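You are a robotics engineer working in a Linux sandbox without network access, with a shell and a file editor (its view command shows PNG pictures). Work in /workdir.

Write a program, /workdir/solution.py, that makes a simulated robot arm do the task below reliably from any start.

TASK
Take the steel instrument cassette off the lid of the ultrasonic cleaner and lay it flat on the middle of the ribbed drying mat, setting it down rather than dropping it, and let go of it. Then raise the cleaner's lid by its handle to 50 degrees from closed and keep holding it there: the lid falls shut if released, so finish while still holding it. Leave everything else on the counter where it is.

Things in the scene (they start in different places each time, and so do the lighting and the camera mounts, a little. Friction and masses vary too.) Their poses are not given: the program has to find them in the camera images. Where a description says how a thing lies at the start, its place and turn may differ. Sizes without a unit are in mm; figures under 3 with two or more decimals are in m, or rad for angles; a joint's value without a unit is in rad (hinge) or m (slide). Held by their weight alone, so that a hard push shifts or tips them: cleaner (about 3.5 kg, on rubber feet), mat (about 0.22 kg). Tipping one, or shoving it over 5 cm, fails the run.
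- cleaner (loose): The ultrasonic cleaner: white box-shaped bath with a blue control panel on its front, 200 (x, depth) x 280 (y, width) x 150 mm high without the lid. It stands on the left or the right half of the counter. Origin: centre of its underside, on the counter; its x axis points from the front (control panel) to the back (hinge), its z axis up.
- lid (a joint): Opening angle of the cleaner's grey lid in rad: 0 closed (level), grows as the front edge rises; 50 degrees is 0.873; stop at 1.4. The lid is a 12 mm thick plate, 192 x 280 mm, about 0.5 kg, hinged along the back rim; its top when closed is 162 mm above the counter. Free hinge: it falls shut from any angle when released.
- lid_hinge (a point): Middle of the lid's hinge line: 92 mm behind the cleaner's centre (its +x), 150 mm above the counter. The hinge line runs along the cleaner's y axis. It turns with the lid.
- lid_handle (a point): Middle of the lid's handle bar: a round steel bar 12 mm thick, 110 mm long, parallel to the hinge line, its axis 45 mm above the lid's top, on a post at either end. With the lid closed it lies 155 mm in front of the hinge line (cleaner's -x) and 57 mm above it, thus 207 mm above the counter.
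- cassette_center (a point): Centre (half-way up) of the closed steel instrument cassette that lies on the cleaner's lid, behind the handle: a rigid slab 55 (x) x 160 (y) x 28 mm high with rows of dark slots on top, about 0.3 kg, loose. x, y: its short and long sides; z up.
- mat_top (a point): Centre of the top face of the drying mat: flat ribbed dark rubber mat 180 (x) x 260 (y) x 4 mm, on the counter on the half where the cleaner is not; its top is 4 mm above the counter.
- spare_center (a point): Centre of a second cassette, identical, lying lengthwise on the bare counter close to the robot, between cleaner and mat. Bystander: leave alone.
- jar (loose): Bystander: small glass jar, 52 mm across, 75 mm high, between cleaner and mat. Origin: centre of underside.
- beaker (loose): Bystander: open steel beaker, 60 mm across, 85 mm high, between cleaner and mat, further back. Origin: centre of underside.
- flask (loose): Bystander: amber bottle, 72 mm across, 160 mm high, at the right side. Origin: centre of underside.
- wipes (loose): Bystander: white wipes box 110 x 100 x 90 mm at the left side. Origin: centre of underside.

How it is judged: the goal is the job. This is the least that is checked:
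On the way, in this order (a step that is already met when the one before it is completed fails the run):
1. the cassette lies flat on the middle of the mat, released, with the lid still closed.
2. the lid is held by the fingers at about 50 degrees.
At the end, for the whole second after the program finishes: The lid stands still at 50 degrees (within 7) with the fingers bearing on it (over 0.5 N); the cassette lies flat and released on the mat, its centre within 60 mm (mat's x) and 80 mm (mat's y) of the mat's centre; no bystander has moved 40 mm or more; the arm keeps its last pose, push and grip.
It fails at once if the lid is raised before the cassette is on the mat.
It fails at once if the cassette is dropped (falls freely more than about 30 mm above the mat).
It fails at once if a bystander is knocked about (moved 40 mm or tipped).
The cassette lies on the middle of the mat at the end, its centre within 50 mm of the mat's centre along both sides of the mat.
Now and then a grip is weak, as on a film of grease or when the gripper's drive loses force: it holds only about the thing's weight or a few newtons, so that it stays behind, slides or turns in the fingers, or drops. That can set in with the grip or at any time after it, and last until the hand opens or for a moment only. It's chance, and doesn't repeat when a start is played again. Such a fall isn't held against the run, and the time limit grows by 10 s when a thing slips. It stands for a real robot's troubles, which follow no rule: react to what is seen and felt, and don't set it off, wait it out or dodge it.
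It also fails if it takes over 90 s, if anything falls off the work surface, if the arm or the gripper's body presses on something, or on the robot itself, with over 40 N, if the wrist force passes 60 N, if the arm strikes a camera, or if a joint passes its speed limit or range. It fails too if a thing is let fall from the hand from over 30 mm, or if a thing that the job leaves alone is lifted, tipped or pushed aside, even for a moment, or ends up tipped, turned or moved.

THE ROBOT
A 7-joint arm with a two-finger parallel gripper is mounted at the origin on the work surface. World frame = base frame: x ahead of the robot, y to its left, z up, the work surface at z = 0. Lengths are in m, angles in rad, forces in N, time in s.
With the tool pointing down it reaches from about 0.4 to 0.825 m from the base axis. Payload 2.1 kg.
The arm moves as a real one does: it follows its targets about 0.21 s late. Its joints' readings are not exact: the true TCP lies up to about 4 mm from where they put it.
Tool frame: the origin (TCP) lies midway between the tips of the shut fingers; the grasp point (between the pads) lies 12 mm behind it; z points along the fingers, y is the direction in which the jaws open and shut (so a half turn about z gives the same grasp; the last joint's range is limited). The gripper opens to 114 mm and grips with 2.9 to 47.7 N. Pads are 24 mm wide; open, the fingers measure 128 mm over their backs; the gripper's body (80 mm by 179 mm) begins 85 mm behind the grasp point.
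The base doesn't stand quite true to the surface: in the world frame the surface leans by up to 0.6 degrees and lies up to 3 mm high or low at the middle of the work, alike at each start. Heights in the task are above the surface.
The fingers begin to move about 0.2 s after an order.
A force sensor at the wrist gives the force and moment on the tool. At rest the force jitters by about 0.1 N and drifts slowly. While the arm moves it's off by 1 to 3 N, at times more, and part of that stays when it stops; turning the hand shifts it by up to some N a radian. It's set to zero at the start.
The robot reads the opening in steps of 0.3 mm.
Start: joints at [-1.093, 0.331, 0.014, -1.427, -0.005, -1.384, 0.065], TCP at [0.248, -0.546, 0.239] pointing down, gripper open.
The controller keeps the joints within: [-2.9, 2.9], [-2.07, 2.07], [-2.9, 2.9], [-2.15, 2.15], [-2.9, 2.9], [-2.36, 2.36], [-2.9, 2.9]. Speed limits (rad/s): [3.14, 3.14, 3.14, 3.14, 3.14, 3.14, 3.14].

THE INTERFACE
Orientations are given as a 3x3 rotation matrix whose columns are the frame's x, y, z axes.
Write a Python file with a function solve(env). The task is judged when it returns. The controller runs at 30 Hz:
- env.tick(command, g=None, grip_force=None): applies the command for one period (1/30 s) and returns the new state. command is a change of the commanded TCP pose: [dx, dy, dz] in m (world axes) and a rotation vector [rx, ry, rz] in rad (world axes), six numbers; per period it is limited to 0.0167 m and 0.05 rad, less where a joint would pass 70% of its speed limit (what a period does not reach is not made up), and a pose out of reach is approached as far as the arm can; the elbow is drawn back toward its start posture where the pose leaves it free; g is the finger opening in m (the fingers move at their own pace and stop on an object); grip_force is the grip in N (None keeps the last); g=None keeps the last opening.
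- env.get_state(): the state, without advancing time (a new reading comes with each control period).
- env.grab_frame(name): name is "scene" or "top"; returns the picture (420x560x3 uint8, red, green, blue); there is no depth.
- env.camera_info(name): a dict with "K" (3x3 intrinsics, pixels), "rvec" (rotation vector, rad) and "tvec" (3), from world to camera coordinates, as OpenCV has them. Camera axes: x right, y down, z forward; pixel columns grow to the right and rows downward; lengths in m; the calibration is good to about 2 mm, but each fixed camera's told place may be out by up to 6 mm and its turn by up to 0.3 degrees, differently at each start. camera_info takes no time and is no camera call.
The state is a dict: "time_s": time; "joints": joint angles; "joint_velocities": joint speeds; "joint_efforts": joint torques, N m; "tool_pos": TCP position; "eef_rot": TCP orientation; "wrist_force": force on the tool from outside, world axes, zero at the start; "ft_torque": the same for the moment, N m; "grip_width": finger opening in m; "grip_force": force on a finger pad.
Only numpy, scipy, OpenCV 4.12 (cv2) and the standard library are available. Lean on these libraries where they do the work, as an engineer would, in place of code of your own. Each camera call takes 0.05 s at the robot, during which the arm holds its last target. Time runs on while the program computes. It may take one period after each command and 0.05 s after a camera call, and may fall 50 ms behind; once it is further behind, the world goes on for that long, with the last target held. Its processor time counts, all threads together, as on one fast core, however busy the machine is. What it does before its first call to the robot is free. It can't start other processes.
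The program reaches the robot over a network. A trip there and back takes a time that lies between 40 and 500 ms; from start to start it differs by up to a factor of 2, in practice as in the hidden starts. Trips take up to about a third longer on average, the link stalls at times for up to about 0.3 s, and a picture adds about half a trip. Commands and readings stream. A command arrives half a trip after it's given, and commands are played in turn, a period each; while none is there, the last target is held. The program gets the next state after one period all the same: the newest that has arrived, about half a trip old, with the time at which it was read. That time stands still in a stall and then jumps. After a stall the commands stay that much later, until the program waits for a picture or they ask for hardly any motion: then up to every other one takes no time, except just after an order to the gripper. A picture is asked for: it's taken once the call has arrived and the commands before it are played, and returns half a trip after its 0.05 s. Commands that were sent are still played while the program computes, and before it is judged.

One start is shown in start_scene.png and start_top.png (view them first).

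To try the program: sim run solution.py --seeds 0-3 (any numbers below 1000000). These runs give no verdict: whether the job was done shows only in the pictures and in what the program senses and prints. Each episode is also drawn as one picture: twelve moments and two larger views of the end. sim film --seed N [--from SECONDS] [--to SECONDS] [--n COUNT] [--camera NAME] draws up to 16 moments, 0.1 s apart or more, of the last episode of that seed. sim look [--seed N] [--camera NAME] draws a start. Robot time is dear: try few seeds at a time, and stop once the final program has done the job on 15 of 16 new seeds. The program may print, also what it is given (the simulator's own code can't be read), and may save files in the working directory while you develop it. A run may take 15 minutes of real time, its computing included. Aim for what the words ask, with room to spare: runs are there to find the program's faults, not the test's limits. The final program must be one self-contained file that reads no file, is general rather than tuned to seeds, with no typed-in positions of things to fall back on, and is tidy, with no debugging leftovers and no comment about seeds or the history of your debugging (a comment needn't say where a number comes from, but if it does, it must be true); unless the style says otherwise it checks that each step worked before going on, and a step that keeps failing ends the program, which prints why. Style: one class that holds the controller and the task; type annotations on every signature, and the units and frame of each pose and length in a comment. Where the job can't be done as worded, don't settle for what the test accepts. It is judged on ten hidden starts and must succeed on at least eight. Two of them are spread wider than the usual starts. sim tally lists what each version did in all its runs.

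View /workdir/start_scene.png

View /workdir/start_top.png

```bash
cd /workdir; ls -la; sim --help; sim run --help; sim look --help; sim film --help; nproc; python3 -c "import cv2,scipy,numpy;print(cv2.__version__,scipy.__version__,numpy.__version__)"
```

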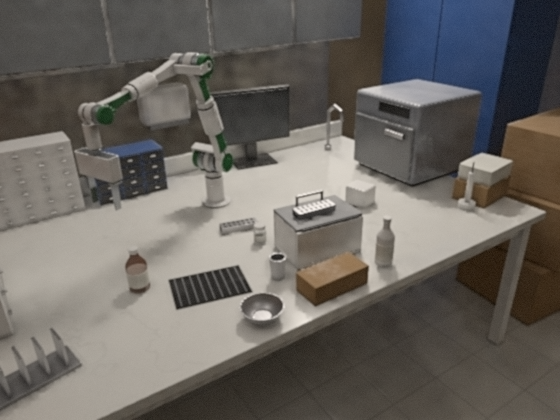

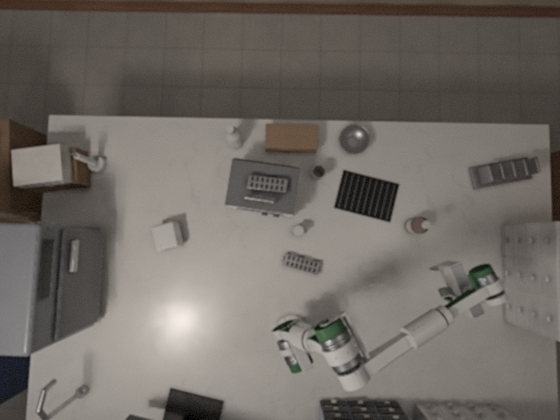

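```text
total 584
drwxr-xr-x  3 agent agent   4096 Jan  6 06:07 .
drwxr-xr-x 23 root  root    4096 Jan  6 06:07 ..
drwxr-xr-x  2 agent agent   4096 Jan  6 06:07 pics
-rw-r--r--  1 agent agent 303241 Jan  1  1970 start_scene.png
-rw-r--r--  1 agent agent 276238 Jan  1  1970 start_top.png
usage: sim [-h] {run,look,film,tally} ...

positional arguments:
  {run,look,film,tally}

options:
  -h, --help            show this help message and exit
usage: sim run [-h] [--seeds SEEDS] [--film] program

positional arguments:
  program

options:
  -h, --help     show this help message and exit
  --seeds SEEDS
  --film
usage: sim look [-h] [--seed SEED] [--camera CAMERA]

options:
  -h, --help       show this help message and exit
  --seed SEED
  --camera CAMERA
usage: sim film [-h] [--seed SEED] [--from START] [--to STOP] [--n N]
                [--camera CAMERA]

options:
  -h, --help       show this help message and exit
  --seed SEED
  --from START
  --to STOP
  --n N
  --camera CAMERA
4
4.12.0 1.16.1 2.3.5
```

```bash
cd /workdir; mkdir -p data; cat > probe.py <<'E'
import numpy as np, cv2, pickle, time, os
def solve(env):
    s=env.get_state(); 
    d={'state':s}
    for n in ('scene','top'):
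        d[n]=[env.grab_frame(n) for _ in range(3)]; d[n+'_info']=env.camera_info(n)
        print(d[n+'_info'])
    print(s); print(env.get_state()['time_s'])
    k=len(os.listdir('data'))
    pickle.dump(d,open(f'data/p{k}_{int(d["top"][0].sum())}.pkl','wb'))
E
time sim run probe.py --seeds 0-3; ls data pics; time sim look --seed 5; ls pics
```

```text
seed 0: ran (2.99 s)
  peaks (forces smoothed over 0.04 s; joint_speed as a share of its limit): {'wrist_N': 0.2, 'joint_speed': 0.0}
  printed:
    {'K': array([[469.79595757,   0.        , 275.89986618],
           [  0.        , 469.79595757, 209.22945268],
           [  0.        ,   0.        ,   1.        ]]), 'rvec': array([ 1.86056711,  0.98511824, -0.59603411]), 'tvec': array([-0.32954234, -0.05465243,  2.23977716])}
    {'K': array([[341.26515185,   0.        , 280.09610783],
           [  0.        , 341.26515185, 212.08132444],
           [  0.        ,   0.        ,   1.        ]]), 'rvec': array([ 2.17042621, -2.18643681,  0.09200645]), 'tvec': array([0.04119236, 0.52641547, 1.49203025])}
    {'time_s': 0.0, 'joints': array([-1.09427574e+00,  3.30612700e-01,  1.71640585e-02, -1.43149721e+00,
           -1.14377835e-04, -1.38031393e+00,  6.59720734e-02]), 'joint_velocities': array([ 0.00654146, -0.00138598, -0.00227926, -0.00160965, -0.00653426,
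            0.00433761,  0.0026585 ]), 'joint_efforts': array([ 1.97982091e-01, -2.38231564e+01, -7.56355702e-01,  1.00839866e+01,
           -3.70200036e-01, -8.23923826e-03,  5.12180190e-02]), 'tool_pos': array([ 0.25032123, -0.54466468,  0.23637278]), 'eef_rot': array([[ 0.41396897, -0.91028018,  0.00443798],
           [-0.91029027, -0.41395759,  0.00327499],
           [-0.00114402, -0.0053956 , -0.99998479]]), 'wrist_force': array([0., 0., 0.]), 'ft_torque': array([-0.00296131, -0.00191549, -0.00445429]), 'grip_force': 0.0, 'grip_width': 0.11352599999999999}
    1.6167
seed 1: ran (3.35 s)
  peaks (forces smoothed over 0.04 s; joint_speed as a share of its limit): {'wrist_N': 0.2, 'joint_speed': 0.0}
  printed:
    {'K': array([[469.79595757,   0.        , 275.89986618],
           [  0.        , 469.79595757, 209.22945268],
           [  0.        ,   0.        ,   1.        ]]), 'rvec': array([ 1.84632667,  0.96911248, -0.5917918 ]), 'tvec': array([-0.33909566, -0.05501341,  2.23216909])}
    {'K': array([[341.26515185,   0.        , 280.09610783],
           [  0.        , 341.26515185, 212.08132444],
           [  0.        ,   0.        ,   1.        ]]), 'rvec': array([ 2.15020997, -2.19444428,  0.095585  ]), 'tvec': array([0.06391753, 0.52165313, 1.51043344])}
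    {'time_s': 0.0, 'joints': array([-1.09427273e+00,  3.30615465e-01,  1.71598515e-02, -1.43150022e+00,
           -1.13525678e-04, -1.38030595e+00,  6.59661109e-02]), 'joint_velocities': array([ 0.00693616, -0.00038359,  0.00287037,  0.00072537, -0.00619544,
            0.00228881,  0.00343178]), 'joint_efforts': array([ 2.03198506e-01, -2.37843413e+01, -7.37695877e-01,  1.01301916e+01,
           -3.35624054e-01,  6.66847245e-03,  5.06102792e-02]), 'tool_pos': array([ 0.25032157, -0.54466585,  0.23636989]), 'eef_rot': array([[ 0.41397335, -0.91027818,  0.00443859],
           [-0.91028829, -0.41396199,  0.00327283],
           [-0.00114178, -0.00539526, -0.99998479]]), 'wrist_force': array([0., 0., 0.]), 'ft_torque': array([ 0.00439554, -0.01005678,  0.0029754 ]), 'grip_force': 0.0, 'grip_width': 0.11352599999999999}
    1.95
seed 2: ran (3.19 s)
  peaks (forces smoothed over 0.04 s; joint_speed as a share of its limit): {'wrist_N': 0.2, 'joint_speed': 0.0}
  printed:
    {'K': array([[469.79595757,   0.        , 275.89986618],
           [  0.        , 469.79595757, 209.22945268],
           [  0.        ,   0.        ,   1.        ]]), 'rvec': array([ 1.87117444,  0.97260533, -0.6209975 ]), 'tvec': array([-0.32116724, -0.06334102,  2.24805505])}
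    {'K': array([[341.26515185,   0.        , 280.09610783],
           [  0.        , 341.26515185, 212.08132444],
           [  0.        ,   0.        ,   1.        ]]), 'rvec': array([ 2.20199794, -2.16791528,  0.11829453]), 'tvec': array([0.02868638, 0.53093403, 1.51726578])}
    {'time_s': 0.0, 'joints': array([-1.09426867e+00,  3.30615568e-01,  1.71617917e-02, -1.43149749e+00,
           -1.16807686e-04, -1.38030353e+00,  6.59681213e-02]), 'joint_velocities': array([ 0.01092317,  0.00069334,  0.00157367, -0.00357741, -0.00652864,
            0.00091159,  0.00259744]), 'joint_efforts': array([ 1.97281852e-01, -2.38199691e+01, -7.95708086e-01,  1.00835632e+01,
           -3.59566230e-01, -5.60491392e-03,  9.23337149e-03]), 'tool_pos': array([ 0.2503248 , -0.54466678,  0.23637109]), 'eef_rot': array([[ 0.41397743, -0.91027632,  0.00443868],
           [-0.91028644, -0.4139661 ,  0.00326718],
           [-0.00113657, -0.00539301, -0.99998481]]), 'wrist_force': array([0., 0., 0.]), 'ft_torque': array([ 0.001107  ,  0.00577529, -0.00314544]), 'grip_force': 0.0, 'grip_width': 0.11352599999999999}
    1.8
seed 3: ran (2.68 s)
  peaks (forces smoothed over 0.04 s; joint_speed as a share of its limit): {'wrist_N': 0.2, 'joint_speed': 0.0}
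  printed:
    {'K': array([[469.79595757,   0.        , 275.89986618],
           [  0.        , 469.79595757, 209.22945268],
           [  0.        ,   0.        ,   1.        ]]), 'rvec': array([ 1.8653071 ,  0.98389836, -0.60624157]), 'tvec': array([-0.31782384, -0.0769122 ,  2.25393101])}
    {'K': array([[341.26515185,   0.        , 280.09610783],
           [  0.        , 341.26515185, 212.08132444],
           [  0.        ,   0.        ,   1.        ]]), 'rvec': array([ 2.21004676, -2.15958504,  0.06026497]), 'tvec': array([0.05133219, 0.50584633, 1.52882471])}
    {'time_s': 0.0, 'joints': array([-1.09427159e+00,  3.30615026e-01,  1.71587787e-02, -1.43149784e+00,
           -1.09465631e-04, -1.38030754e+00,  6.59690725e-02]), 'joint_velocities': array([ 0.00951425,  0.00122604, -0.00057653, -0.00294897, -0.00783632,
           -0.00140229,  0.00224545]), 'joint_efforts': array([ 2.36689277e-01, -2.38033938e+01, -7.75443159e-01,  1.00481152e+01,
           -3.60575352e-01,  1.69243334e-02,  5.87111527e-02]), 'tool_pos': array([ 0.25032301, -0.5446655 ,  0.23637111]), 'eef_rot': array([[ 0.41397006, -0.91027966,  0.00444237],
           [-0.91028978, -0.41395869,  0.00327347],
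           [-0.00114081, -0.00539896, -0.99998477]]), 'wrist_force': array([0., 0., 0.]), 'ft_torque': array([-0.00292542, -0.00406686, -0.00621894]), 'grip_force': 0.0, 'grip_width': 0.11352599999999999}
    1.325
4 run
data:
p0_82050055.pkl
p1_88694431.pkl
p2_72926114.pkl
p3_85807358.pkl

pics:
picture: /workdir/pics/look_1.png
look_1.png

real	0m16.420s
user	0m0.052s
sys	0m0.013s

real	0m4.605s
user	0m0.052s
sys	0m0.012s
```

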